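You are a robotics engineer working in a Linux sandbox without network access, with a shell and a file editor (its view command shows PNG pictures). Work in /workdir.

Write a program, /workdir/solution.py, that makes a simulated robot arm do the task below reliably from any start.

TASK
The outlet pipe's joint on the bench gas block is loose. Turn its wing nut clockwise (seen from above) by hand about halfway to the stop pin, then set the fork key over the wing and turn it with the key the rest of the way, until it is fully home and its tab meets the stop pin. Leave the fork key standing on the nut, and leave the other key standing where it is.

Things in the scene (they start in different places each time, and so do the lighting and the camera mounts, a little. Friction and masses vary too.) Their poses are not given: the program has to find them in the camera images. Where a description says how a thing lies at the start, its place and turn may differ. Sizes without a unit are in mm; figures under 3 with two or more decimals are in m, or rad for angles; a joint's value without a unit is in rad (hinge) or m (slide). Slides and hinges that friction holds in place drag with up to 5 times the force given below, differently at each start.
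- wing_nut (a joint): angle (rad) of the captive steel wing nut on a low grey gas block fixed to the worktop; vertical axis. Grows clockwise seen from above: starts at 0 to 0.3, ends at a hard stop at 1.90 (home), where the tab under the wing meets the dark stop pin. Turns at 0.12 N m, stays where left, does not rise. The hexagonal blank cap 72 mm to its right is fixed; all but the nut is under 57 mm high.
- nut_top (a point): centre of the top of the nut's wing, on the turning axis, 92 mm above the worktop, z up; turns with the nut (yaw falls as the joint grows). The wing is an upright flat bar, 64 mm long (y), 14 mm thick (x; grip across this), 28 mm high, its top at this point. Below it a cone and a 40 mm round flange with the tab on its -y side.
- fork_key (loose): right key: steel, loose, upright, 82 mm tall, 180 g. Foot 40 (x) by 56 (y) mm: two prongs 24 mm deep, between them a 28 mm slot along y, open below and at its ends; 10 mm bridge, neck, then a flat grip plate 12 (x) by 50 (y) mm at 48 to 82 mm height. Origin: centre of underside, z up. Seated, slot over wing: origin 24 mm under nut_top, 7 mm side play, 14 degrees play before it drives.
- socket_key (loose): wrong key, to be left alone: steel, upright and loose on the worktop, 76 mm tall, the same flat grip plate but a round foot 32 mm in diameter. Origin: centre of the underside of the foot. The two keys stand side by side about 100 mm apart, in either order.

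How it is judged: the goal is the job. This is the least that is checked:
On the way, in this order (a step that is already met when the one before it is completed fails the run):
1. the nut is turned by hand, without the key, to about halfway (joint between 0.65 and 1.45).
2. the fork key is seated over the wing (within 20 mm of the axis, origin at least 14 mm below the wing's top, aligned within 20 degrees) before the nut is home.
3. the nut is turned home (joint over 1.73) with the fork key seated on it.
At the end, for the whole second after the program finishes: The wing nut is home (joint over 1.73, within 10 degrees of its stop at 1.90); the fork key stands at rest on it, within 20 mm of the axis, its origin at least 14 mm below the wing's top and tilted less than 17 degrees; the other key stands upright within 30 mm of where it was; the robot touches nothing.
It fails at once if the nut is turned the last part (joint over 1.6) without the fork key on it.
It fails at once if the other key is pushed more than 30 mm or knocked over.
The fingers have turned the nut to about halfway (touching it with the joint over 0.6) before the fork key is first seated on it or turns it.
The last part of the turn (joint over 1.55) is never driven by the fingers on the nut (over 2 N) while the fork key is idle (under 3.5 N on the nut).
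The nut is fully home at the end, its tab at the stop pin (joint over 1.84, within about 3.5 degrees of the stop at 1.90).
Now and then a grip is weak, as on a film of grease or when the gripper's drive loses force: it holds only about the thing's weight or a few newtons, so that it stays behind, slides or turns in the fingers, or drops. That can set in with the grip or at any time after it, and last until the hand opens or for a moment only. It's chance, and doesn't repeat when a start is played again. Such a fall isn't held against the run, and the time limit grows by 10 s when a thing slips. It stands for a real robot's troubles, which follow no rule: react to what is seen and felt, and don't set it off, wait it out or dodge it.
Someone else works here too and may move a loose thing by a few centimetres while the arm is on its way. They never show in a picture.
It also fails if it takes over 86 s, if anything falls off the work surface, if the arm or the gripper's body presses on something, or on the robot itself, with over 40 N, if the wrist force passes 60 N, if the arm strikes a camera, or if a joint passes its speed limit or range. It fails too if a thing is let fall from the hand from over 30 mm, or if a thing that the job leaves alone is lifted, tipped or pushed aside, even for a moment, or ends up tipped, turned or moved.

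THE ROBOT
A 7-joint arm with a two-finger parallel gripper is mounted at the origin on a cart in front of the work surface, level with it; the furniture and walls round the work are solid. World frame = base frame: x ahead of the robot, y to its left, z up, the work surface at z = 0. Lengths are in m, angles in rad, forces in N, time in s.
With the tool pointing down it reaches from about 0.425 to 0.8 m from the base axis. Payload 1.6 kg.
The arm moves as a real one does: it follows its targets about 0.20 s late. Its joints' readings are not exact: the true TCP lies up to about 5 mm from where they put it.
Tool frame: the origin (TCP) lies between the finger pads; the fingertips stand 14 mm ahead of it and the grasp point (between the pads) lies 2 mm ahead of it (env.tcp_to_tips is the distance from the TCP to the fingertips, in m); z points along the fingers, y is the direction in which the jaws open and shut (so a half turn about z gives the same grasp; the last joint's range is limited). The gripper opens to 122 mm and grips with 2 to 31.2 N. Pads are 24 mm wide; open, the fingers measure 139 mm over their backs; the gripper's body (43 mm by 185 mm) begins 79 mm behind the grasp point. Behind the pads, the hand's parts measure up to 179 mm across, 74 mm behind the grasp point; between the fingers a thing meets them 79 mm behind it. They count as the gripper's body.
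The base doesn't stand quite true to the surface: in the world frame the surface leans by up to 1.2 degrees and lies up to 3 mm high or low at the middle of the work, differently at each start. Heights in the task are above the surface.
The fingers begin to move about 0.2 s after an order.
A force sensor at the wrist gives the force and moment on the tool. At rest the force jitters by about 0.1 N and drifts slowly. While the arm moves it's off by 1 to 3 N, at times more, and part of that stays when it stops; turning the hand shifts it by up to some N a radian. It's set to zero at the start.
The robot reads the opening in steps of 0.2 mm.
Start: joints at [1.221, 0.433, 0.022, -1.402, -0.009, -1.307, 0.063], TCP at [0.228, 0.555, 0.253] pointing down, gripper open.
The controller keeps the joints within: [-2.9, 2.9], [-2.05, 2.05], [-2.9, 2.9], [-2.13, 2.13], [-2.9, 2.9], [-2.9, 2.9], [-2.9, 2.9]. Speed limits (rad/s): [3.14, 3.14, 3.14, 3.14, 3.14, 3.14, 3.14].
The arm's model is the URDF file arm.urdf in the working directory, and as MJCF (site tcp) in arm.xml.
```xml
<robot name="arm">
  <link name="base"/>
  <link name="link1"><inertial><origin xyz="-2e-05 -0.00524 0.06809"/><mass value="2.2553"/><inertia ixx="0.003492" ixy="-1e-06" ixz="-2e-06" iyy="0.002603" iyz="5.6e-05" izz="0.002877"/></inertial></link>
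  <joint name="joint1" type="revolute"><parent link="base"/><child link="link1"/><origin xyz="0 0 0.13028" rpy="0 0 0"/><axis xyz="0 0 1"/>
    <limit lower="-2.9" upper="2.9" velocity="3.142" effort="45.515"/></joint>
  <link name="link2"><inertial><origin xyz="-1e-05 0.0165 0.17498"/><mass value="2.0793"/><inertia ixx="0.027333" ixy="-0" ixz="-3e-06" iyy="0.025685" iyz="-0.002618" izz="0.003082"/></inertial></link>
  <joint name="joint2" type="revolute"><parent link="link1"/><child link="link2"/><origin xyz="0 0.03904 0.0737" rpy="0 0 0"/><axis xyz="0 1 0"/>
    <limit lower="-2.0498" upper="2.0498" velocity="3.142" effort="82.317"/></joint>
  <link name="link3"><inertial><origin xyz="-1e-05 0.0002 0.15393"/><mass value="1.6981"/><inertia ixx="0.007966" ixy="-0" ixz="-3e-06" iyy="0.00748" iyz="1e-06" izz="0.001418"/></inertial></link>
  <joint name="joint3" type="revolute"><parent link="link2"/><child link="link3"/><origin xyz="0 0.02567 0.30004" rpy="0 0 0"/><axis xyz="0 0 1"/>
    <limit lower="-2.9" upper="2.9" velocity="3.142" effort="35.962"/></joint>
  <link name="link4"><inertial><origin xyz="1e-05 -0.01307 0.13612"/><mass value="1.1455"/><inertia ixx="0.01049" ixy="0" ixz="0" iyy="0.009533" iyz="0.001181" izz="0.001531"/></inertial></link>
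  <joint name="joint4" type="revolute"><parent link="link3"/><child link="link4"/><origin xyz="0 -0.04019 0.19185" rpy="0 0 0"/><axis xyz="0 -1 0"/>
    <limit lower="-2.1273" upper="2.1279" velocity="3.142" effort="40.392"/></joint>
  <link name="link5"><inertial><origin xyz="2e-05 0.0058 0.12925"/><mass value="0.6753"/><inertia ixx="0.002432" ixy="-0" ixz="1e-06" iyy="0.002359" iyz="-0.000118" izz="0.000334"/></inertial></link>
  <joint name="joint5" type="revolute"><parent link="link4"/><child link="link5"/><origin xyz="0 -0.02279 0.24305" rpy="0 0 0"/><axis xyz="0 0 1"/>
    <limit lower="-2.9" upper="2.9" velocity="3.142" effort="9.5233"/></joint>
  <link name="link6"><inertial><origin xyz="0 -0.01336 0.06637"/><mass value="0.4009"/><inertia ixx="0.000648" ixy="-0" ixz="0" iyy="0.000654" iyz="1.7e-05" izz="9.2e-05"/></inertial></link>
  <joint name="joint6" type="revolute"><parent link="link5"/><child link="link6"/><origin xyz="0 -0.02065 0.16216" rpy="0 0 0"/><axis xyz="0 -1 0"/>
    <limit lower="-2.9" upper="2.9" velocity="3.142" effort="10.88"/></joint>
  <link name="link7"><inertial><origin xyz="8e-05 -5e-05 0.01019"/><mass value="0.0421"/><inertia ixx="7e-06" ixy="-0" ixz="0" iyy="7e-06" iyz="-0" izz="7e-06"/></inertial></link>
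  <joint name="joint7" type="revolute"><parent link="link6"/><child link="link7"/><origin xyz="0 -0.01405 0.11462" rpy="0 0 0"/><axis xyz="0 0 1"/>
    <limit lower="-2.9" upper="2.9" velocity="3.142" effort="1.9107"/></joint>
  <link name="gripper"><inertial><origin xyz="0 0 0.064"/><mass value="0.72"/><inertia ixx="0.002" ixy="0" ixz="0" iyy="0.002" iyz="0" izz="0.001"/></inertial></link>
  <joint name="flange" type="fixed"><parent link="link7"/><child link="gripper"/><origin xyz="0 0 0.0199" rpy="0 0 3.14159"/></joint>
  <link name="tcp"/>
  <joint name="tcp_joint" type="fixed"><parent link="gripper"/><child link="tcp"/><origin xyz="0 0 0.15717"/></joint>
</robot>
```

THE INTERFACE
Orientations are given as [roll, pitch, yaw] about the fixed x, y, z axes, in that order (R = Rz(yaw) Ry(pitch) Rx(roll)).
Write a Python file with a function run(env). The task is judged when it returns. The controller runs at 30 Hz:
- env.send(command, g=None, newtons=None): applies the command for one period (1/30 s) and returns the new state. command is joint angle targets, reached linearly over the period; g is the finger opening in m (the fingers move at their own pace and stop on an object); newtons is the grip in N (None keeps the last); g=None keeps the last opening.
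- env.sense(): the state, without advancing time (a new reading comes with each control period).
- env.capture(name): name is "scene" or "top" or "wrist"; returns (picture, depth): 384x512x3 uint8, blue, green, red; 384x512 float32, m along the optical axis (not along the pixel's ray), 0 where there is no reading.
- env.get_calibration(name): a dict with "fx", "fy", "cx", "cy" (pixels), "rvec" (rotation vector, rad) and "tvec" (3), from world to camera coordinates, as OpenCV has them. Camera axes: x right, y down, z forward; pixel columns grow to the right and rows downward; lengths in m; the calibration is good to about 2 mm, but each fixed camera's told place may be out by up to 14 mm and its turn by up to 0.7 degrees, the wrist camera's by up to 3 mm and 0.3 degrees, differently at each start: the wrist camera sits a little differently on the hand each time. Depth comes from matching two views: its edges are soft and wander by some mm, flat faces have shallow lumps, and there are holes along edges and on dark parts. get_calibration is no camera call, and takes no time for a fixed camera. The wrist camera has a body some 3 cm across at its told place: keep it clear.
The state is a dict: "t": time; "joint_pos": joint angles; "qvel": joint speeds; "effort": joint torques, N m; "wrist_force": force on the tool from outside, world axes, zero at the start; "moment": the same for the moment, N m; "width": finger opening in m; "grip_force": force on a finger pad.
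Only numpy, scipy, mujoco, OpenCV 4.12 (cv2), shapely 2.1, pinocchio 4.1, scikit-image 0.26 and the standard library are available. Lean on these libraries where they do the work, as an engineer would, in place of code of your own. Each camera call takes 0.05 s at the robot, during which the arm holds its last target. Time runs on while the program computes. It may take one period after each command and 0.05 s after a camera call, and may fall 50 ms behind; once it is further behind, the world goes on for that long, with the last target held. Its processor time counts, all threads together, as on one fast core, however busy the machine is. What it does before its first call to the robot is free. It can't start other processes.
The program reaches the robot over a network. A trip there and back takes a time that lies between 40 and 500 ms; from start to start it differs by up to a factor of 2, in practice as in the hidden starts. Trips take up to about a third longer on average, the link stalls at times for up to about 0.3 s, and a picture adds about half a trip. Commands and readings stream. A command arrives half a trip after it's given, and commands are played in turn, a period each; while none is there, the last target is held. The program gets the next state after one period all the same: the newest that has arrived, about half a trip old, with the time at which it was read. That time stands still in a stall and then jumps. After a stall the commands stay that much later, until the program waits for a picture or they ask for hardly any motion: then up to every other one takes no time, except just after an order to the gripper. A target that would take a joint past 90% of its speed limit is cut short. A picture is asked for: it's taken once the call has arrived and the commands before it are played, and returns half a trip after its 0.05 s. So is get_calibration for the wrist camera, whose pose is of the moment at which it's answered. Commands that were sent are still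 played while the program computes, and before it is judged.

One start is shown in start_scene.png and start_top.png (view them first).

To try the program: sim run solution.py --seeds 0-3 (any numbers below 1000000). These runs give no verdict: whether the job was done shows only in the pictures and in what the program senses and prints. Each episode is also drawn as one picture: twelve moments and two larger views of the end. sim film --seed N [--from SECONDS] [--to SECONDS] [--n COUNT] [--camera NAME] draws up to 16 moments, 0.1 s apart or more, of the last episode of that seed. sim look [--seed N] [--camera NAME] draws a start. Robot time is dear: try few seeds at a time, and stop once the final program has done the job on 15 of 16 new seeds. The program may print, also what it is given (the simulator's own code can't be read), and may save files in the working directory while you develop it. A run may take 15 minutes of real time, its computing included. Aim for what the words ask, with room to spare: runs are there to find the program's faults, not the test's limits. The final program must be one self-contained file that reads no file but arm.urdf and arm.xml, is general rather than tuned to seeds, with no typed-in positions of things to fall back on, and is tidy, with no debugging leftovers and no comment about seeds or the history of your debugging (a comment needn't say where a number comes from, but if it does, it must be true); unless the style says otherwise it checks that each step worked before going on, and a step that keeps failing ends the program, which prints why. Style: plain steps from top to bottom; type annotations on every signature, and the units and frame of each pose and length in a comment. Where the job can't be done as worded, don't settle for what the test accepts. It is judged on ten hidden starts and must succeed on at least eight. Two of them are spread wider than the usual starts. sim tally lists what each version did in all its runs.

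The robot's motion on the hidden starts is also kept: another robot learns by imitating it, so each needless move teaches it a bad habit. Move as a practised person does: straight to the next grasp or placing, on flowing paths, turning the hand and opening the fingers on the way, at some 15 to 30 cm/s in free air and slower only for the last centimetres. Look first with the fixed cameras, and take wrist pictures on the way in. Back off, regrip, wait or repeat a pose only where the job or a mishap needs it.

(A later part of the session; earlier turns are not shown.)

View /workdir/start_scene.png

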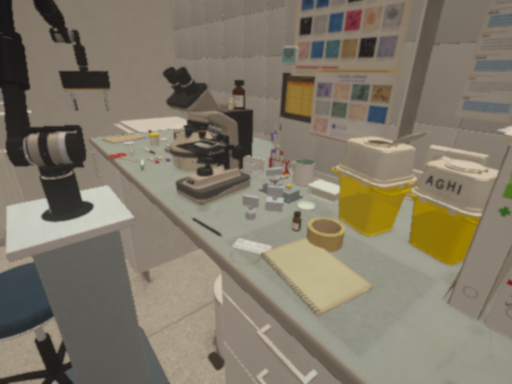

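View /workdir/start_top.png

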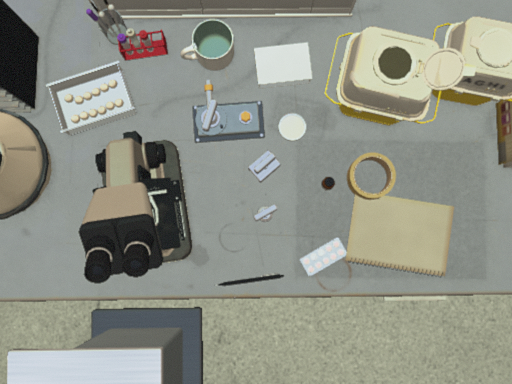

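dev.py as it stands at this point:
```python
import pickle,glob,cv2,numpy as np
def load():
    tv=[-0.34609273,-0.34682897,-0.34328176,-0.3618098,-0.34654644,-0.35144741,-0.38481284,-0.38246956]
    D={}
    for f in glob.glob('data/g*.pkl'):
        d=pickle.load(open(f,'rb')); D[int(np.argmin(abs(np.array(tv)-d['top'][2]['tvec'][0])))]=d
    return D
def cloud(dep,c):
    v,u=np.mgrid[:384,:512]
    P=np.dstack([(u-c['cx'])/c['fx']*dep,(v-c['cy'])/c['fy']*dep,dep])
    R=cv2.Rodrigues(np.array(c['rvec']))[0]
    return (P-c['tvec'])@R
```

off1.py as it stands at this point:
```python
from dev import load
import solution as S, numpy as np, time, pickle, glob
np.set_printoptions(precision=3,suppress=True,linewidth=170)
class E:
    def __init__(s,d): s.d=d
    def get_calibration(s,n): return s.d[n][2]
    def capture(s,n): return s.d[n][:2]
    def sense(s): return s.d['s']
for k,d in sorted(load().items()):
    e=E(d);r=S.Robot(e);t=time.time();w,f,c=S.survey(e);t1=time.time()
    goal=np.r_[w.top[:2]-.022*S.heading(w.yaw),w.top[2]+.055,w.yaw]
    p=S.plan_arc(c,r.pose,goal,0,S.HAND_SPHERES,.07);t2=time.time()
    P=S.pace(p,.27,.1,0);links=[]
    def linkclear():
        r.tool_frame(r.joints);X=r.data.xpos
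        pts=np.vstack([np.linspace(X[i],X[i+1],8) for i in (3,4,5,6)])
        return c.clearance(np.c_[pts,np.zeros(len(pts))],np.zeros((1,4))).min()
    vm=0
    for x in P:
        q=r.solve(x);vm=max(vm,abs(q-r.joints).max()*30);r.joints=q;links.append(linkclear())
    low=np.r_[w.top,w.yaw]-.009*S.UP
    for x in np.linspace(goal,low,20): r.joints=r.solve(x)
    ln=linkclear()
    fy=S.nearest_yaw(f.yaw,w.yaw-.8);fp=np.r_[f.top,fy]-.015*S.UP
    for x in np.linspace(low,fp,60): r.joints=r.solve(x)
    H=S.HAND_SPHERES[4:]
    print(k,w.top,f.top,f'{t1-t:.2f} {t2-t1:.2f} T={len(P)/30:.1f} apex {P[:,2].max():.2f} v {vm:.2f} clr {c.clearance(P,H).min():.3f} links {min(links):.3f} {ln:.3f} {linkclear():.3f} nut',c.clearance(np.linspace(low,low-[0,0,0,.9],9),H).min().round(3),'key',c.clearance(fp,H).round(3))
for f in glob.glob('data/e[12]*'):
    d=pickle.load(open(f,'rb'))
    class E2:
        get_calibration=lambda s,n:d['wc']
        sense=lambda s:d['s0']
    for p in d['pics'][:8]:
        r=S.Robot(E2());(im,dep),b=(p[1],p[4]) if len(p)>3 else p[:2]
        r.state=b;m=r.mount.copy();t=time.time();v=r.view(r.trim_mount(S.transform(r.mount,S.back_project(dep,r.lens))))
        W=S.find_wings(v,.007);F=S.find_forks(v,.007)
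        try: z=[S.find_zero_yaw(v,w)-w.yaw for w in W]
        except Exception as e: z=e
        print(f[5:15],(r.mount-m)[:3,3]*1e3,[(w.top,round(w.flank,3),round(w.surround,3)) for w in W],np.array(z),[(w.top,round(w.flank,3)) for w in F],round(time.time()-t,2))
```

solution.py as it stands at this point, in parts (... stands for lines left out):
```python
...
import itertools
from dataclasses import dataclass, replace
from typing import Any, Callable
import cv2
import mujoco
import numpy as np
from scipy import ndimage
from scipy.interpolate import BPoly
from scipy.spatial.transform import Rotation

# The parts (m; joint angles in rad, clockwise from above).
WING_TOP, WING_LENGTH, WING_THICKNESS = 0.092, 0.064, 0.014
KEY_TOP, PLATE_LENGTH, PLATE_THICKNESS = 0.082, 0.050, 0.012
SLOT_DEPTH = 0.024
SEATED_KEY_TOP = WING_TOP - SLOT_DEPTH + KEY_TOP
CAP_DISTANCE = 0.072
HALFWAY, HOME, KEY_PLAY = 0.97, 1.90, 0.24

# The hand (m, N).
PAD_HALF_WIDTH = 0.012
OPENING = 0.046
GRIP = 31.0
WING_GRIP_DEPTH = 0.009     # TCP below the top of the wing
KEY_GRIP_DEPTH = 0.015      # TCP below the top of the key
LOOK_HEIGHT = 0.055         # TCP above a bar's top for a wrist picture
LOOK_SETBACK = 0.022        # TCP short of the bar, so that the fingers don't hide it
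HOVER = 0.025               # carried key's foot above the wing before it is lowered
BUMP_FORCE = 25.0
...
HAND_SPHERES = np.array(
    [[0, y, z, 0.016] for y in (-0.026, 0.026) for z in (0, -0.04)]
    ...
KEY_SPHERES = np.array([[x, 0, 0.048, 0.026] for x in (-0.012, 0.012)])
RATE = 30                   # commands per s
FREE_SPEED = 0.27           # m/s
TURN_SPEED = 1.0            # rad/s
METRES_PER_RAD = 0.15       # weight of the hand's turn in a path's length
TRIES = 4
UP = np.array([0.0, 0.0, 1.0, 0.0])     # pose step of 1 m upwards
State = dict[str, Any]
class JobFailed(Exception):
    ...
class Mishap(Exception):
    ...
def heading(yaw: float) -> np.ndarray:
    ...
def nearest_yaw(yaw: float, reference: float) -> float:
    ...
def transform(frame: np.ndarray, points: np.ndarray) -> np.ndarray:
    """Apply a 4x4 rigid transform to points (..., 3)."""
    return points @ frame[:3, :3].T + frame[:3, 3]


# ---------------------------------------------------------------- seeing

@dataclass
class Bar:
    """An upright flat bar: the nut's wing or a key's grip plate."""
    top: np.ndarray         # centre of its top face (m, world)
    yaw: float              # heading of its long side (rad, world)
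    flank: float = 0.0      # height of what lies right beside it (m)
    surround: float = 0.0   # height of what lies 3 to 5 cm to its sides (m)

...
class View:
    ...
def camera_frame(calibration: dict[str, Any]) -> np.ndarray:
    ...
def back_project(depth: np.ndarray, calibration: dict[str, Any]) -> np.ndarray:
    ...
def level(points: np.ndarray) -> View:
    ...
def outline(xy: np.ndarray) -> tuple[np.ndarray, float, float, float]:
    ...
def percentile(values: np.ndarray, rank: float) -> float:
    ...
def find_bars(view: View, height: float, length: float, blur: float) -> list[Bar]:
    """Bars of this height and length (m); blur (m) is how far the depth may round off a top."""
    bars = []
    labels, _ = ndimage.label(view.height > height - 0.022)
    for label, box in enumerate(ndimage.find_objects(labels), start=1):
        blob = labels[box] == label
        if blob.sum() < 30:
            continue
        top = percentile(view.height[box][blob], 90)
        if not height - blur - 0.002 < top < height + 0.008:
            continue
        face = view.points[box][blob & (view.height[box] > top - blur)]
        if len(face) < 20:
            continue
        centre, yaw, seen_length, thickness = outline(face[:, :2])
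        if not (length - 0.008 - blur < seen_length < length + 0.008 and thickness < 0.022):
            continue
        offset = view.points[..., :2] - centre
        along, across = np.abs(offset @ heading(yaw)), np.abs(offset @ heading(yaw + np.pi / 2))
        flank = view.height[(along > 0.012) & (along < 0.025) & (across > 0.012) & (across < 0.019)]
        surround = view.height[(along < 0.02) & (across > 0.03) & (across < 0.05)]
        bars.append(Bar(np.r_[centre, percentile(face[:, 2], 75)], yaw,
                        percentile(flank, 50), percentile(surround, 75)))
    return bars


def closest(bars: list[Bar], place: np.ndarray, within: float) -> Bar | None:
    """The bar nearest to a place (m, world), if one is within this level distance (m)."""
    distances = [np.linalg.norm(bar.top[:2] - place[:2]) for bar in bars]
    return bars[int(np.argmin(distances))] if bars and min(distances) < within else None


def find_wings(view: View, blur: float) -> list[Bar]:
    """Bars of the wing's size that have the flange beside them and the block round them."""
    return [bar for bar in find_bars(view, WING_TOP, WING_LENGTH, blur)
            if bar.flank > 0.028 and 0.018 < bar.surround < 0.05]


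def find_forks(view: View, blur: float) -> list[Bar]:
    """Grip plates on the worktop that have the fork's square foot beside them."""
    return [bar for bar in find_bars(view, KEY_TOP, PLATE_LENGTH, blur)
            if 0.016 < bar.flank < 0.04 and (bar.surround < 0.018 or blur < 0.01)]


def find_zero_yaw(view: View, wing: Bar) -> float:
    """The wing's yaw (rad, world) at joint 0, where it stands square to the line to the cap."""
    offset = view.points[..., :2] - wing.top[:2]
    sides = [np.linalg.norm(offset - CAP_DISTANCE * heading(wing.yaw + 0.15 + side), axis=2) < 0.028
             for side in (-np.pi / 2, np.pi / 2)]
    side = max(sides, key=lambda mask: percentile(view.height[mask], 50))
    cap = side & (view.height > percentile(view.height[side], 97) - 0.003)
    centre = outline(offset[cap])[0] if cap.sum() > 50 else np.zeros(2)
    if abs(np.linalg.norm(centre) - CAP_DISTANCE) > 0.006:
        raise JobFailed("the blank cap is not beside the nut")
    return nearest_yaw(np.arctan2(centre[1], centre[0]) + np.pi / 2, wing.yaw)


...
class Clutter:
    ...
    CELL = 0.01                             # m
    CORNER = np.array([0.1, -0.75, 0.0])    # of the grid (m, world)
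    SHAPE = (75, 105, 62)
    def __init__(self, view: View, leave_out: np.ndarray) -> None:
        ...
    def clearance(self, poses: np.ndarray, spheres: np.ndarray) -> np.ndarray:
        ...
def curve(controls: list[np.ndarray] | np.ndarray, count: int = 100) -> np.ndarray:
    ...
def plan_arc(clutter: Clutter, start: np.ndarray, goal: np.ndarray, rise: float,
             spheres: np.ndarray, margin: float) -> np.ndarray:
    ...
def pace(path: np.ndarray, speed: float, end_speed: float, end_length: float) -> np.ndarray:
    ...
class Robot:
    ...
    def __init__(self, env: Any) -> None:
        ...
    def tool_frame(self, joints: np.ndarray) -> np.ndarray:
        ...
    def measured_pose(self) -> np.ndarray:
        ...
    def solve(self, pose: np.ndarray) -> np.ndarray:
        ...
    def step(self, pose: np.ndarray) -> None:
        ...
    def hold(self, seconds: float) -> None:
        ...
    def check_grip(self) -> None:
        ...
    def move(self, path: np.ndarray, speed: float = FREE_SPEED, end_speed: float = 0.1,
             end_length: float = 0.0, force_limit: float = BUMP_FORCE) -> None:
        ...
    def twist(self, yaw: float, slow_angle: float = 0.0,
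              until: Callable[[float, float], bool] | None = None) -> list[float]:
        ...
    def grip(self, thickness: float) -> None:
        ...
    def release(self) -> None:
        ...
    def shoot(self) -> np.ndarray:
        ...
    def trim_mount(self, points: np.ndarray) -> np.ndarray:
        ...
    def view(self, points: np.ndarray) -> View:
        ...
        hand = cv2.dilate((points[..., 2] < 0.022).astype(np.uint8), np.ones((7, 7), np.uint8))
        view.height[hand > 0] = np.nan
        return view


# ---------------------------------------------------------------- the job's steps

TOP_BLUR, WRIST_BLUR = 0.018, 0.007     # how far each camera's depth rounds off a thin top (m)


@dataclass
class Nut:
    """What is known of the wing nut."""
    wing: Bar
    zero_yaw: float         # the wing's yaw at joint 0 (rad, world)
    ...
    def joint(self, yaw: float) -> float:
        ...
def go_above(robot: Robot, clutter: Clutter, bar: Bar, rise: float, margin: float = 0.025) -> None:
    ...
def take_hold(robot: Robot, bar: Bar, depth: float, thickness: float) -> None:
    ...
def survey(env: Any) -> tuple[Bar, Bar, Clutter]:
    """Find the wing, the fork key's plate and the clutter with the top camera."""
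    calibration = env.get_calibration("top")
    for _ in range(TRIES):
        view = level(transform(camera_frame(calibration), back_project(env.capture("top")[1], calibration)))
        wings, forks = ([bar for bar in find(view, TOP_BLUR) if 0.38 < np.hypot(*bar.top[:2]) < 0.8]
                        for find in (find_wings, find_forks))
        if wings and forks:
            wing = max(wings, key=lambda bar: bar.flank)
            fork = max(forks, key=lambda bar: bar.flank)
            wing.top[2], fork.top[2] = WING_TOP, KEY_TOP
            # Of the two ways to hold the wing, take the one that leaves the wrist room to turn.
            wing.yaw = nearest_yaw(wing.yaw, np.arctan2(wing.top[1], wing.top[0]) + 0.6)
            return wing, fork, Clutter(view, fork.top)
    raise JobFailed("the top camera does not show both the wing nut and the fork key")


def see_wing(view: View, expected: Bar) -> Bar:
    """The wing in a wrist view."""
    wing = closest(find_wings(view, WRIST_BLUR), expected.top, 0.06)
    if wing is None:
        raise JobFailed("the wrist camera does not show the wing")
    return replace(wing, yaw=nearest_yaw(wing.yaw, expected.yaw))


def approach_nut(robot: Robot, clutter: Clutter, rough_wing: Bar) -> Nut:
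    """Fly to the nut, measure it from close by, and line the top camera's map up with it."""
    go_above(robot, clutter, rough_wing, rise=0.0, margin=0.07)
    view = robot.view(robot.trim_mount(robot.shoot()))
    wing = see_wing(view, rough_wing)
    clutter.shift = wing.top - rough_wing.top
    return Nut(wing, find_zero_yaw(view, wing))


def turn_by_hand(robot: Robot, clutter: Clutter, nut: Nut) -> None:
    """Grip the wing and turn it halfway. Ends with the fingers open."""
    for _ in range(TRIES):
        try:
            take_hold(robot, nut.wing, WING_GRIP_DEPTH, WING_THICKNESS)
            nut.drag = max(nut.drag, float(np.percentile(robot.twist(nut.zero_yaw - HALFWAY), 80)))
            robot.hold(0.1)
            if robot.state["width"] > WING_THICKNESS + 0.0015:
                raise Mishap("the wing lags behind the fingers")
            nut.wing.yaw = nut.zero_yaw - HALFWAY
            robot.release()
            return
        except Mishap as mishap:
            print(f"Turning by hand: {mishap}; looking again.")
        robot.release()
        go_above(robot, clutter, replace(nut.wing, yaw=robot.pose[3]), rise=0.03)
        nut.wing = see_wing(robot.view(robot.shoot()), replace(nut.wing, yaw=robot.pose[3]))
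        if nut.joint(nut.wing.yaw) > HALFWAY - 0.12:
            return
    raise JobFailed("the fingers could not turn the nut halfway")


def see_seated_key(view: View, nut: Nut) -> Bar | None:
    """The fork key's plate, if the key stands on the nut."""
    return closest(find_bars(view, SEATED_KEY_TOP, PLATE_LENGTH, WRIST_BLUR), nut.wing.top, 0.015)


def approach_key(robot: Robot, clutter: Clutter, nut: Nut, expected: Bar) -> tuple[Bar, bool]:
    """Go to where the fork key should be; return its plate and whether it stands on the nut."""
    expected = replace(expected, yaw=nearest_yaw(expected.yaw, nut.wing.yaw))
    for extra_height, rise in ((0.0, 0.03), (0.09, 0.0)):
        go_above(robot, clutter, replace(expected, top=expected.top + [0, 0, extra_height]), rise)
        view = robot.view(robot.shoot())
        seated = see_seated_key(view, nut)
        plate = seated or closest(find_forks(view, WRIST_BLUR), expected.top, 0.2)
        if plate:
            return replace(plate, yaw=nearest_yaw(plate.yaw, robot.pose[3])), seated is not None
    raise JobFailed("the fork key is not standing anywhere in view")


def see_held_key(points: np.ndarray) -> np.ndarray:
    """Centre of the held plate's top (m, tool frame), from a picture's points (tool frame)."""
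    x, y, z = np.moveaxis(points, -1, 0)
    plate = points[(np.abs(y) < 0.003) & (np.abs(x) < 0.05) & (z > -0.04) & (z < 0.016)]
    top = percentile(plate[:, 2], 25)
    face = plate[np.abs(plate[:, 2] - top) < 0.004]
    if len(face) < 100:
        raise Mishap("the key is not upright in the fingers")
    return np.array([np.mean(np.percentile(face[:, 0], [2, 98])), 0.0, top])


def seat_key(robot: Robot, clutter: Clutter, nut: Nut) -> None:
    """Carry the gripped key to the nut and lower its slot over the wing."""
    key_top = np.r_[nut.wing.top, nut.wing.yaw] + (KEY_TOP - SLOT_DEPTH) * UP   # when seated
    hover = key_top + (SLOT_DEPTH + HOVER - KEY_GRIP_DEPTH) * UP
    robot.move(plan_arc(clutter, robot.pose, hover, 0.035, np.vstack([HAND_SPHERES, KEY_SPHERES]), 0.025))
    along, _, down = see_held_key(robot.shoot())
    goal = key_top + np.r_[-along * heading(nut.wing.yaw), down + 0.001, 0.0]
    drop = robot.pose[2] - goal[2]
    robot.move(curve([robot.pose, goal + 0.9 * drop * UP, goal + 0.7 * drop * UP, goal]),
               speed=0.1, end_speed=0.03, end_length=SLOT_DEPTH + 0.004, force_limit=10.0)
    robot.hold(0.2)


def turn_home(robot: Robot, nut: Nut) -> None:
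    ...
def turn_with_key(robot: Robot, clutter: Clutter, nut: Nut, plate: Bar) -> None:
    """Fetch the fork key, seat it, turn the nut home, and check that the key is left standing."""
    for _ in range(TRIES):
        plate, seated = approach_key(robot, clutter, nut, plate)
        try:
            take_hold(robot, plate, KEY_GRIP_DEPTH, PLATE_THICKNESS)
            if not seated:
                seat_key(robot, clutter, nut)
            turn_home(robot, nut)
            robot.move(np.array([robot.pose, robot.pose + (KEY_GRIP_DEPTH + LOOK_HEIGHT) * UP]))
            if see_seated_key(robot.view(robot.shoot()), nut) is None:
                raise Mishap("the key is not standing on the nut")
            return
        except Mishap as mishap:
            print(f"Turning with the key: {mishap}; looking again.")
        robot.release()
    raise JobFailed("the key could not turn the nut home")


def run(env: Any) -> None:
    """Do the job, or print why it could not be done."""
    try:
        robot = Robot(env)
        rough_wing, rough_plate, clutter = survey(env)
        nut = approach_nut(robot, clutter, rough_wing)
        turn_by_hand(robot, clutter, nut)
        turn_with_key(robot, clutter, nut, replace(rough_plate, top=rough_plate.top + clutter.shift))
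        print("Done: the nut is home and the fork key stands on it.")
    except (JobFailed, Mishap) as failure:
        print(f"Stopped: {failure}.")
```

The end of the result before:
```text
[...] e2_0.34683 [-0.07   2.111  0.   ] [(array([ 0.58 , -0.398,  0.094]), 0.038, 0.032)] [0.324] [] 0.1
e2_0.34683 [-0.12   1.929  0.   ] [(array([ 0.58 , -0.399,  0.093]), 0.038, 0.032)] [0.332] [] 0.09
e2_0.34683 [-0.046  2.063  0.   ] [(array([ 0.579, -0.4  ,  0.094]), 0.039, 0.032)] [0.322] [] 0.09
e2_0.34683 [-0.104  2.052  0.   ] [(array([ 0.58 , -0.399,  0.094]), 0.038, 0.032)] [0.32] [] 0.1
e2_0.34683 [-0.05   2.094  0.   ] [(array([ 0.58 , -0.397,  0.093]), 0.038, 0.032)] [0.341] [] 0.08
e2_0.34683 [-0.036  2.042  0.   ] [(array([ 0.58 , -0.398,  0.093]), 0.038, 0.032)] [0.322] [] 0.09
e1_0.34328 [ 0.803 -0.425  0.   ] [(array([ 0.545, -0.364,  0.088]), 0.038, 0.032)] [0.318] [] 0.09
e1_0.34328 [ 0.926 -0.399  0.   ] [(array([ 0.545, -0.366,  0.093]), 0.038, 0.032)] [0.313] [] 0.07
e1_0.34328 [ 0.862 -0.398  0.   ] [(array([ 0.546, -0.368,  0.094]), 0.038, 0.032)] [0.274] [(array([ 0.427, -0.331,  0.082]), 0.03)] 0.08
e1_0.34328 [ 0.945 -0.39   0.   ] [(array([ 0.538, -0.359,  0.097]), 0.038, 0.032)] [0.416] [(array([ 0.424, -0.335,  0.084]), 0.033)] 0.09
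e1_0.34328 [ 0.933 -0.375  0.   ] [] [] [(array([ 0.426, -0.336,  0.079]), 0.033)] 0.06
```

```bash
cd /workdir; python - <<'E'
s=open('solution.py').read()
s=s.replace('''    flank: float = 0.0      # height of what lies right beside it (m)
    surround: float = 0.0   # height of what lies 3 to 5 cm to its sides (m)
''','')
a=s.index("        offset = view.points[..., :2] - centre\n");b=s.index("def closest")
s=s[:a]+'''        bars.append(Bar(np.r_[centre, percentile(face[:, 2], 75)], yaw))
    return bars


def heights_beside(view: View, bar: Bar, along: tuple[float, float], across: tuple[float, float]) -> list[float]:
    """Median height (m) in each of the four patches at these distances (m) from a bar's centre."""
    offset = view.points[..., :2] - bar.top[:2]
    u, v = offset @ heading(bar.yaw), offset @ heading(bar.yaw + np.pi / 2)
    zone = ((np.abs(u) > along[0]) & (np.abs(u) < along[1]) & (np.abs(v) > across[0]) & (np.abs(v) < across[1])
            & np.isfinite(view.height))
    quadrant = 2 * (u[zone] > 0) + (v[zone] > 0)
    return [float(np.median(view.height[zone][quadrant == index])) for index in np.unique(quadrant)]


'''+s[b:]
a=s.index("def find_wings");b=s.index("def find_zero_yaw")
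s=s[:a]+'''def find_wings(view: View, blur: float) -> list[Bar]:
    """Bars of the wing's size that stand on the low block."""
    return [bar for bar in find_bars(view, WING_TOP, WING_LENGTH, blur)
            if 0.018 < min(heights_beside(view, bar, (0.0, 0.02), (0.012, 0.024)), default=0.0) < 0.06]


def find_forks(view: View, blur: float) -> list[Bar]:
    """Grip plates with the fork's square foot under all their corners and bare worktop round it."""
    forks = []
    for bar in find_bars(view, KEY_TOP, PLATE_LENGTH, blur):
        foot = heights_beside(view, bar, (0.010, 0.025), (0.011, 0.019))
        beyond = heights_beside(view, bar, (0.0, 0.025), (0.027, 0.035))
        if len(foot) >= 2 and 0.015 < min(foot) and max(foot) < 0.045 and np.median(beyond or [0.0]) < 0.018:
            forks.append(bar)
    return forks


'''+s[b:]
s=s.replace('''        if wings and forks:
            wing = max(wings, key=lambda bar: bar.flank)
            fork = max(forks, key=lambda bar: bar.flank)
''','''        fork = closest(forks, wings[0].top, 0.45) if len(wings) == 1 else None
        if fork:
            wing = wings[0]
''')
open('solution.py','w').write(s)
E
sed -i 's/,round(w.flank,3),round(w.surround,3))/)/; s/(w.top,round(w.flank,3))/w.top/' off1.py
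cat > off2.py <<'E'
from dev import load
import solution as S, numpy as np
np.set_printoptions(precision=3,suppress=True,linewidth=170)
for k,d in sorted(load().items()):
  for dep in (d['top'][1],d['top2'][1]):
    c=d['top'][2];v=S.level(S.transform(S.camera_frame(c),S.back_project(dep,c)))
    print(k,len(S.find_wings(v,.018)),len(S.find_forks(v,.018)))
    for b in S.find_bars(v,.092,.064,.018): print('   W',b.top,np.array(S.heights_beside(v,b,(0,.02),(.012,.024))))
    for b in S.find_bars(v,.082,.05,.018): print('   K',b.top,np.array(S.heights_beside(v,b,(.01,.025),(.011,.019))),np.array(S.heights_beside(v,b,(0,.025),(.027,.035))))
E
python off2.py; python off1.py | cut -c1-150
cat > rec.py <<'E'
import sys,pickle,numpy as np
sys.path.insert(0,'/workdir')
import solution as S
class Rec:
    def __init__(s,env): s.e=env;s.log=[];s.pics=[];s.cal={};s.marks=[]
    def send(s,q,g=None,n=None):
        st=s.e.send(q,g,n);s.log.append((np.array(q),g,st));return st
    def sense(s): return s.e.sense()
    def capture(s,n):
        r=s.e.capture(n);s.pics.append((n,r,s.e.sense(),len(s.log)));return r
    def get_calibration(s,n):
        r=s.e.get_calibration(n);s.cal[n]=r;s.s0=getattr(s,'s0',None) or s.e.sense();return r
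def run(env):
    r=Rec(env);old={}
    def wrap(n):
        f=old[n]=getattr(S,n)
        def g(*a,**k):
            s=env.sense()['t'];m=[n,s,len(r.log),None];r.marks.append(m);o=f(*a,**k);m[3]=repr(o)[:300];return o
        setattr(S,n,g)
    for n in ('approach_nut','turn_by_hand','approach_key','take_hold','seat_key','see_held_key','turn_home','see_seated_key'): wrap(n)
    try: S.run(r)
    finally:
        for n,f in old.items(): setattr(S,n,f)
        tag='%.5f'%abs(r.cal['top']['tvec'][0]);print('tag',tag,[(m[0],round(m[1],1)) for m in r.marks if not m[0].startswith('see')])
        pickle.dump(dict(log=r.log,pics=r.pics,cal=r.cal,marks=r.marks,s0=r.s0),open(f'data/r_{tag}.pkl','wb'))
E
```

```text
0 1 1
   W [ 0.828 -0.272  0.078] [0.028 0.006 0.046 0.009]
   W [ 0.569 -0.404  0.086] [0.048 0.046 0.041 0.045]
   K [ 0.569 -0.404  0.086] [0.047 0.045 0.039 0.042] [0.027 0.031 0.013 0.032]
   K [ 0.458 -0.384  0.075] [0.028 0.029 0.031 0.023] [-0.004 -0.001 -0.001  0.   ]
   K [ 0.461 -0.284  0.07 ] [-0.    -0.003  0.01  -0.003] [-0.004  0.001 -0.003 -0.001]
0 1 1
   W [ 0.828 -0.269  0.079] [0.037 0.007 0.042 0.009]
   W [ 0.566 -0.403  0.085] [0.05  0.047 0.042 0.044]
   K [ 0.566 -0.403  0.085] [0.05  0.047 0.038 0.041] [0.03  0.034 0.019 0.032]
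   K [ 0.456 -0.385  0.076] [0.029 0.028 0.034 0.026] [-0.005 -0.003  0.001 -0.001]
   K [ 0.461 -0.286  0.071] [ 0.002  0.     0.007 -0.002] [-0.002 -0.001 -0.002 -0.002]
1 2 1
   W [ 0.809 -0.255  0.064] [0.042 0.009 0.048 0.008]
   W [ 0.571 -0.376  0.078] [0.047 0.043 0.044 0.044]
   W [ 0.418 -0.422  0.071] [0.031 0.029 0.034 0.029]
   K [ 0.571 -0.376  0.078] [0.046 0.043 0.042 0.04 ] [0.029 0.035 0.028 0.037]
   K [ 0.428 -0.312  0.063] [0.009 0.002 0.009 0.   ] [ 0.002  0.     0.001 -0.001]
   K [ 0.417 -0.424  0.069] [0.033 0.032 0.038 0.029] [0.002 0.003 0.003 0.001]
1 1 1
   W [ 0.81  -0.257  0.062] [0.041 0.011 0.043 0.008]
   W [ 0.568 -0.377  0.077] [0.049 0.045 0.043 0.045]
   K [ 0.568 -0.377  0.077] [0.048 0.044 0.043 0.044] [0.033 0.034 0.027 0.032]
   K [ 0.431 -0.31   0.063] [0.009 0.002 0.004 0.002] [ 0.002 -0.002  0.001 -0.002]
   K [ 0.418 -0.425  0.069] [0.03  0.034 0.032 0.031] [0.003 0.001 0.001 0.   ]
2 1 1
   W [ 0.872 -0.217  0.094] [-0.002 -0.001]
   W [ 0.554 -0.359  0.1  ] [0.047 0.044 0.043 0.047]
   K [ 0.773 -0.226  0.088] [ 0.029  0.041  0.033 -0.002] [ 0.04   0.021  0.011 -0.002]
   K [ 0.422 -0.323  0.086] [0.033 0.019 0.035 0.018] [ 0.003  0.002  0.006 -0.001]
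   K [ 0.295 -0.346  0.079] [0.001 0.008 0.003 0.009] [-0.    -0.023  0.001 -0.003]
2 1 0
   W [ 0.747 -0.274  0.089] [ 0.029 -0.001  0.027 -0.002]
   W [ 0.553 -0.36   0.098] [0.045 0.043 0.043 0.044]
   K [ 0.774 -0.226  0.087] [ 0.037  0.052  0.023 -0.   ] [ 0.031  0.027  0.008 -0.003]
   K [ 0.42  -0.323  0.082] [0.028 0.012 0.028 0.013] [-0.    -0.    -0.001 -0.001]
   K [ 0.295 -0.345  0.078] [0.    0.018 0.003 0.01 ] [-0.002 -0.012 -0.001 -0.003]
3 1 1
   W [ 0.858 -0.161  0.081] [-0.002 -0.002]
   W [ 0.81  -0.281  0.082] [0.06  0.006 0.062 0.007]
   W [ 0.576 -0.324  0.09 ] [0.042 0.041 0.041 0.044]
   K [ 0.577 -0.324  0.09 ] [0.042 0.038 0.045 0.04 ] [0.018 0.033 0.014 0.031]
   K [ 0.466 -0.489  0.075] [0.039 0.028 0.038 0.028] [ 0.004 -0.003  0.    -0.003]
   K [ 0.422 -0.303  0.067] [ 0.008 -0.001  0.009  0.003] [-0.001 -0.001 -0.     0.   ]
3 1 1
   W [ 0.858 -0.162  0.081] [-0.002 -0.005]
   W [ 0.809 -0.288  0.082] [0.043 0.006 0.049 0.005]
   W [ 0.579 -0.323  0.092] [0.041 0.039 0.043 0.044]
   K [ 0.465 -0.487  0.073] [0.039 0.026 0.035 0.025] [ 0.004 -0.002  0.    -0.002]
   K [ 0.42  -0.303  0.069] [ 0.005 -0.001  0.007  0.003] [-0.    -0.    -0.001 -0.001]
4 1 1
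   W [ 0.804 -0.253  0.064] [0.043 0.005 0.04  0.007]
   W [ 0.604 -0.292  0.082] [0.05  0.043 0.048 0.044]
   K [ 0.756 -0.225  0.059] [ 0.053  0.031  0.014 -0.001] [ 0.008  0.042 -0.001 -0.001]
   K [ 0.431 -0.276  0.063] [0.01  0.002 0.017 0.005] [ 0.001 -0.     0.002  0.003]
   K [ 0.391 -0.343  0.069] [0.028 0.032 0.027 0.026] [ 0.002 -0.002  0.    -0.003]
4 1 1
   W [ 0.805 -0.267  0.064] [0.051 0.007 0.041 0.008]
   W [ 0.604 -0.291  0.082] [0.055 0.046 0.052 0.047]
   W [ 0.391 -0.338  0.071] [0.019 0.026 0.015 0.026]
   K [ 0.432 -0.274  0.067] [0.008 0.004 0.015 0.005] [0.002 0.002 0.001 0.003]
   K [ 0.391 -0.342  0.07 ] [0.025 0.032 0.028 0.028] [ 0.003 -0.001  0.    -0.002]
5 1 1
   W [ 0.814 -0.273  0.072] [0.05  0.004 0.047 0.004]
   W [ 0.576 -0.344  0.083] [0.049 0.045 0.044 0.04 ]
   K [ 0.764 -0.234  0.066] [ 0.043  0.048  0.024 -0.002] [ 0.042  0.024  0.004 -0.002]
   K [ 0.576 -0.344  0.083] [0.049 0.043 0.048 0.035] [0.03  0.033 0.015 0.029]
   K [ 0.47  -0.348  0.071] [0.025 0.031 0.03  0.029] [-0.001 -0.001 -0.    -0.   ]
   K [ 0.399 -0.412  0.065] [0.005 0.003 0.005 0.001] [-0.  0.  0.  0.]
5 1 1
   W [ 0.811 -0.271  0.073] [0.051 0.002 0.055 0.   ]
   W [ 0.58  -0.345  0.082] [0.044 0.043 0.045 0.041]
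   K [ 0.765 -0.237  0.069] [0.058 0.018 0.031 0.002] [0.018 0.06  0.006 0.002]
   K [ 0.58  -0.345  0.082] [0.046 0.041 0.047 0.035] [0.025 0.031 0.02  0.031]
   K [ 0.473 -0.347  0.07 ] [0.018 0.032 0.032 0.029] [-0.002 -0.002  0.001 -0.002]
   K [ 0.398 -0.412  0.064] [ 0.007 -0.001  0.002 -0.   ] [-0.001 -0.004 -0.002 -0.005]
6 1 1
   W [ 0.86  -0.538  0.072] [-0.    -0.001]
   W [ 0.815 -0.271  0.071] [0.045 0.011 0.047 0.01 ]
   W [ 0.74  -0.278  0.07 ] [ 0.033 -0.004  0.027 -0.002]
   W [ 0.616 -0.265  0.087] [0.052 0.045 0.052 0.049]
   K [ 0.763 -0.232  0.067] [ 0.035  0.045  0.036 -0.004] [ 0.06   0.033  0.005 -0.005]
   K [ 0.462 -0.318  0.074] [0.03  0.035 0.028 0.032] [-0.001  0.003 -0.     0.002]
   K [ 0.451 -0.41   0.066] [0.007 0.    0.003 0.003] [-0.002  0.    -0.001  0.001]
6 1 1
   W [ 0.86  -0.551  0.074] [-0.002 -0.001]
   W [ 0.614 -0.264  0.085] [0.048 0.043 0.052 0.046]
   K [ 0.862 -0.418  0.06 ] [ 0.    -0.004] [ 0.001 -0.001]
   K [ 0.614 -0.264  0.085] [0.055 0.042 0.055 0.043] [0.029 0.032 0.021 0.038]
   K [ 0.464 -0.317  0.074] [0.033 0.036 0.027 0.036] [-0.     0.005 -0.     0.008]
   K [ 0.452 -0.407  0.069] [0.002 0.001 0.005 0.001] [-0.002 -0.001  0.001  0.001]
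7 1 1
   W [ 0.573 -0.286  0.092] [0.045 0.043 0.046 0.035]
   K [ 0.573 -0.286  0.092] [0.043 0.042 0.051 0.029] [0.027 0.034 0.021 0.025]
   K [ 0.444 -0.277  0.072] [0.008 0.001 0.011 0.002] [0.002 0.001 0.002 0.   ]
   K [ 0.409 -0.398  0.073] [0.026 0.026 0.033 0.028] [-0.001 -0.     0.     0.001]
7 2 1
   W [ 0.813 -0.287  0.084] [0.035 0.009 0.044 0.005]
   W [ 0.574 -0.287  0.091] [0.047 0.044 0.05  0.039]
   W [ 0.408 -0.397  0.075] [0.021 0.021 0.025 0.028]
   K [ 0.574 -0.287  0.091] [0.049 0.043 0.05  0.031] [0.031 0.035 0.026 0.027]
   K [ 0.444 -0.28   0.071] [0.013 0.002 0.009 0.001] [-0.    -0.002  0.002 -0.001]
   K [ 0.408 -0.398  0.074] [0.028 0.031 0.033 0.029] [0.    0.003 0.    0.003]
0 [ 0.569 -0.404  0.092] [ 0.458 -0.384  0.082] 0.20 0.01 T=5.2 apex 0.47 v 0.67 clr 0.088 links 0.127 0.101 0.094 nut 0.039 key 0.053
Traceback (most recent call last):
  File "/workdir/off1.py", line 10, in <module>
    e=E(d);r=S.Robot(e);t=time.time();w,f,c=S.survey(e);t1=time.time()
                                            ~~~~~~~~^^^
  File "/workdir/solution.py", line 467, in survey
    raise JobFailed("the top camera does not show both the wing nut and the fork key")
solution.JobFailed: the top camera does not show both the wing nut and the fork key
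```

```bash
cd /workdir; python - <<'E'
s=open('solution.py').read()
a=s.index("def heights_beside");b=s.index("def find_zero_yaw")
s=s[:a]+'''def heights_beside(view: View, bar: Bar, along: tuple[float, float], across: tuple[float, float]) -> np.ndarray:
    """Median heights (m), lowest first, of the four patches at these distances (m) from a bar's centre."""
    offset = view.points[..., :2] - bar.top[:2]
    u, v = offset @ heading(bar.yaw), offset @ heading(bar.yaw + np.pi / 2)
    zone = ((np.abs(u) > along[0]) & (np.abs(u) < along[1]) & (np.abs(v) > across[0]) & (np.abs(v) < across[1])
            & np.isfinite(view.height))
    quadrant = 2 * (u[zone] > 0) + (v[zone] > 0)
    return np.sort([np.median(view.height[zone][quadrant == index]) for index in np.unique(quadrant)] or [np.inf])


def best_fit(bars: list[Bar], misfit: Callable[[Bar], float]) -> Bar | None:
    """The bar within the arm's reach that has the least misfit (m), if that is small."""
    bars = [bar for bar in bars if 0.35 < np.hypot(*bar.top[:2]) < 0.82]
    misfits = [misfit(bar) for bar in bars]
    return bars[int(np.argmin(misfits))] if bars and min(misfits) < 0.02 else None


def find_wing(view: View, blur: float) -> Bar | None:
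    """The bar of the wing's size that has the flange close beside it and the block beyond."""
    def misfit(bar: Bar) -> float:
        flange = heights_beside(view, bar, (0.0, 0.02), (0.012, 0.024))
        block = heights_beside(view, bar, (0.0, 0.025), (0.027, 0.035))[-2:]
        return np.abs(flange - FLANGE_LEVEL).mean() + np.abs(block - BLOCK_TOP).mean()
    return best_fit(find_bars(view, WING_TOP, WING_LENGTH, blur), misfit)


def find_fork(view: View, blur: float) -> Bar | None:
    """The grip plate that has the fork's square foot under its corners and the worktop beyond."""
    def misfit(bar: Bar) -> float:
        foot = heights_beside(view, bar, (0.010, 0.025), (0.011, 0.019))
        worktop = heights_beside(view, bar, (0.0, 0.025), (0.027, 0.035))[:3]
        return np.abs(foot - FOOT_TOP).mean() + np.abs(worktop).mean()
    return best_fit(find_bars(view, KEY_TOP, PLATE_LENGTH, blur), misfit)


def find_seated_key(view: View, wing: Bar) -> Bar | None:
    """The fork key's plate, if the key stands on the wing."""
    return best_fit(find_bars(view, SEATED_KEY_TOP, PLATE_LENGTH, WRIST_BLUR),
                    lambda bar: float(np.linalg.norm(bar.top[:2] - wing.top[:2])))


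'''+s[b:]
s=s.replace("SLOT_DEPTH = 0.024\n","SLOT_DEPTH, FOOT_TOP = 0.024, 0.034\n").replace("CAP_DISTANCE = 0.072\n","FLANGE_LEVEL, BLOCK_TOP, CAP_DISTANCE = 0.043, 0.032, 0.072\n")
l="TOP_BLUR, WRIST_BLUR = 0.018, 0.007     # how far each camera's depth rounds off a thin top (m)\n"
s=s.replace("\n"+l,"").replace("RATE = 30 ",l+"RATE = 30 ")
a=s.index("        wings, forks = (");b=s.index("            wing.top[2], fork")
s=s[:a]+"        wing, fork = find_wing(view, TOP_BLUR), find_fork(view, TOP_BLUR)\n        if wing and fork:\n"+s[b:]
s=s.replace("closest(find_wings(view, WRIST_BLUR), expected.top, 0.06)","find_wing(view, WRIST_BLUR)")
a=s.index("def see_seated_key");b=s.index("def approach_key");s=s[:a]+s[b:]
s=s.replace("see_seated_key(view, nut)","find_seated_key(view, nut.wing)").replace("see_seated_key(robot.view(robot.shoot()), nut)","find_seated_key(robot.view(robot.shoot()), nut.wing)")
s=s.replace("closest(find_forks(view, WRIST_BLUR), expected.top, 0.2)","find_fork(view, WRIST_BLUR)")
open('solution.py','w').write(s)
E
sed -i 's/see_seated_key/find_seated_key/; s/startswith(.see.)/startswith(("see","find"))/' rec.py
sed -i 's/W=S.find_wings(v,.007);F=S.find_forks(v,.007)/W=[x for x in [S.find_wing(v,.007)] if x];F=[x for x in [S.find_fork(v,.007)] if x]/' off1.py
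python off1.py | cut -c1-150; sim run rec.py --seeds 1-3
```

```text
0 [ 0.569 -0.404  0.092] [ 0.458 -0.384  0.082] 0.19 0.01 T=5.2 apex 0.47 v 0.67 clr 0.088 links 0.127 0.101 0.094 nut 0.039 key 0.053
1 [ 0.571 -0.376  0.092] [ 0.417 -0.424  0.082] 0.23 0.01 T=5.1 apex 0.48 v 0.67 clr 0.086 links 0.133 0.101 0.133 nut 0.041 key 0.092
2 [ 0.554 -0.359  0.092] [ 0.422 -0.323  0.082] 0.17 0.01 T=5.0 apex 0.46 v 0.65 clr 0.105 links 0.121 0.098 0.061 nut 0.052 key 0.008
3 [ 0.576 -0.324  0.092] [ 0.466 -0.489  0.082] 0.18 0.01 T=4.9 apex 0.45 v 0.64 clr 0.078 links 0.127 0.105 0.114 nut 0.058 key 0.067
4 [ 0.604 -0.292  0.092] [ 0.391 -0.343  0.082] 0.16 0.01 T=4.7 apex 0.39 v 0.60 clr 0.093 links 0.133 0.112 0.082 nut 0.054 key 0.076
5 [ 0.576 -0.344  0.092] [ 0.47  -0.348  0.082] 0.18 0.01 T=5.0 apex 0.46 v 0.65 clr 0.096 links 0.123 0.098 0.076 nut 0.062 key 0.064
6 [ 0.616 -0.265  0.092] [ 0.462 -0.318  0.082] 0.20 0.01 T=4.6 apex 0.39 v 0.59 clr 0.065 links 0.135 0.111 0.063 nut 0.052 key 0.002
7 [ 0.573 -0.286  0.092] [ 0.409 -0.398  0.082] 0.18 0.01 T=4.7 apex 0.42 v 0.62 clr 0.051 links 0.128 0.103 0.099 nut 0.048 key 0.113
e1_0.34683 [-0.137  1.966  0.   ] [array([ 0.581, -0.395,  0.088])] [0.32] [] 0.1
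e1_0.34683 [-0.152  1.965  0.   ] [array([ 0.579, -0.398,  0.092])] [0.343] [] 0.1
e1_0.34683 [-0.137  1.987  0.   ] [array([ 0.578, -0.399,  0.094])] [0.335] [] 0.09
e1_0.34683 [-0.102  2.034  0.   ] [] [] [array([ 0.419, -0.445,  0.087])] 0.09
e1_0.34683 [-0.062  2.013  0.   ] [] [] [array([ 0.423, -0.444,  0.082])] 0.09
e2_0.34683 [-0.13   2.016  0.   ] [array([ 0.579, -0.398,  0.093])] [0.347] [] 0.1
e2_0.34683 [-0.032  1.985  0.   ] [array([ 0.579, -0.399,  0.094])] [0.321] [] 0.1
e2_0.34683 [-0.07   2.111  0.   ] [array([ 0.58 , -0.398,  0.094])] [0.324] [] 0.1
e2_0.34683 [-0.12   1.929  0.   ] [array([ 0.58 , -0.399,  0.093])] [0.332] [] 0.11
e2_0.34683 [-0.046  2.063  0.   ] [array([ 0.579, -0.4  ,  0.094])] [0.322] [] 0.09
e2_0.34683 [-0.104  2.052  0.   ] [array([ 0.58 , -0.399,  0.094])] [0.32] [] 0.09
e2_0.34683 [-0.05   2.094  0.   ] [array([ 0.58 , -0.397,  0.093])] [0.341] [] 0.09
e2_0.34683 [-0.036  2.042  0.   ] [array([ 0.58 , -0.398,  0.093])] [0.322] [] 0.1
e1_0.34328 [ 0.803 -0.425  0.   ] [array([ 0.545, -0.364,  0.088])] [0.318] [] 0.11
e1_0.34328 [ 0.926 -0.399  0.   ] [array([ 0.545, -0.366,  0.093])] [0.313] [] 0.08
e1_0.34328 [ 0.862 -0.398  0.   ] [array([ 0.546, -0.368,  0.094])] [0.274] [array([ 0.427, -0.331,  0.082])] 0.1
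e1_0.34328 [ 0.945 -0.39   0.   ] [array([ 0.538, -0.359,  0.097])] [0.416] [array([ 0.424, -0.335,  0.084])] 0.12
e1_0.34328 [ 0.933 -0.375  0.   ] [] [] [array([ 0.426, -0.336,  0.079])] 0.09
seed 1: ran (44.63 s, 0.1 s of it while the program computed)
  peaks (forces smoothed over 0.04 s; joint_speed as a share of its limit): {'wrist_N': 7.32, 'joint_speed': 0.38}
  printed:
    Turning with the key: the stop was not felt; looking again.
    Turning with the key: the stop was not felt; looking again.
    Turning with the key: the stop was not felt; looking again.
    Turning with the key: the stop was not felt; looking again.
    Stopped: the key could not turn the nut home.
    tag 0.34683 [('approach_nut', 0.6), ('turn_by_hand', 6.3), ('take_hold', 6.3), ('approach_key', 9.8), ('take_hold', 12.0), ('seat_key', 14.0), ('turn_home', 18.0), ('approach_key', 22.7), ('take_hold', 26.0), ('turn_home', 28.9), ('approach_key', 32.0), ('take_hold', 33.4), ('turn_home', 35.4), ('approach_key', 37.5), ('take_hold', 39.0), ('turn_home', 41.0)]
seed 2: ran (26.75 s, 0.12 s of it while the program computed)
  peaks (forces smoothed over 0.04 s; joint_speed as a share of its limit): {'wrist_N': 2.92, 'joint_speed': 0.62}; upsets: ['fork_key was moved 19 mm at 6.0 s']
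  printed:
    Stop felt at joint 2.03 with 0.58 N m.
    Done: the nut is home and the fork key stands on it.
    tag 0.34328 [('approach_nut', 0.8), ('turn_by_hand', 6.6), ('take_hold', 6.6), ('approach_key', 10.3), ('take_hold', 12.7), ('seat_key', 14.8), ('turn_home', 19.0)]
seed 3: ran (27.57 s, 0.12 s of it while the program computed)
  peaks (forces smoothed over 0.04 s; joint_speed as a share of its limit): {'wrist_N': 5.94, 'joint_speed': 0.66}; upsets: ['fork_key was moved 25 mm at 5.3 s']
  printed:
    Turning with the key: the stop was not felt; looking again.
    Stopped: the fork key is not standing anywhere in view.
    tag 0.36181 [('approach_nut', 0.6), ('turn_by_hand', 6.1), ('take_hold', 6.1), ('approach_key', 9.7), ('take_hold', 11.9), ('seat_key', 13.9), ('turn_home', 18.0), ('approach_key', 22.6)]
seed 1 drawn, picture: /workdir/pics/film_14_1.png
seed 2 drawn, picture: /workdir/pics/film_14_2.png
seed 3 drawn, picture: /workdir/pics/film_14_3.png
3 run
```

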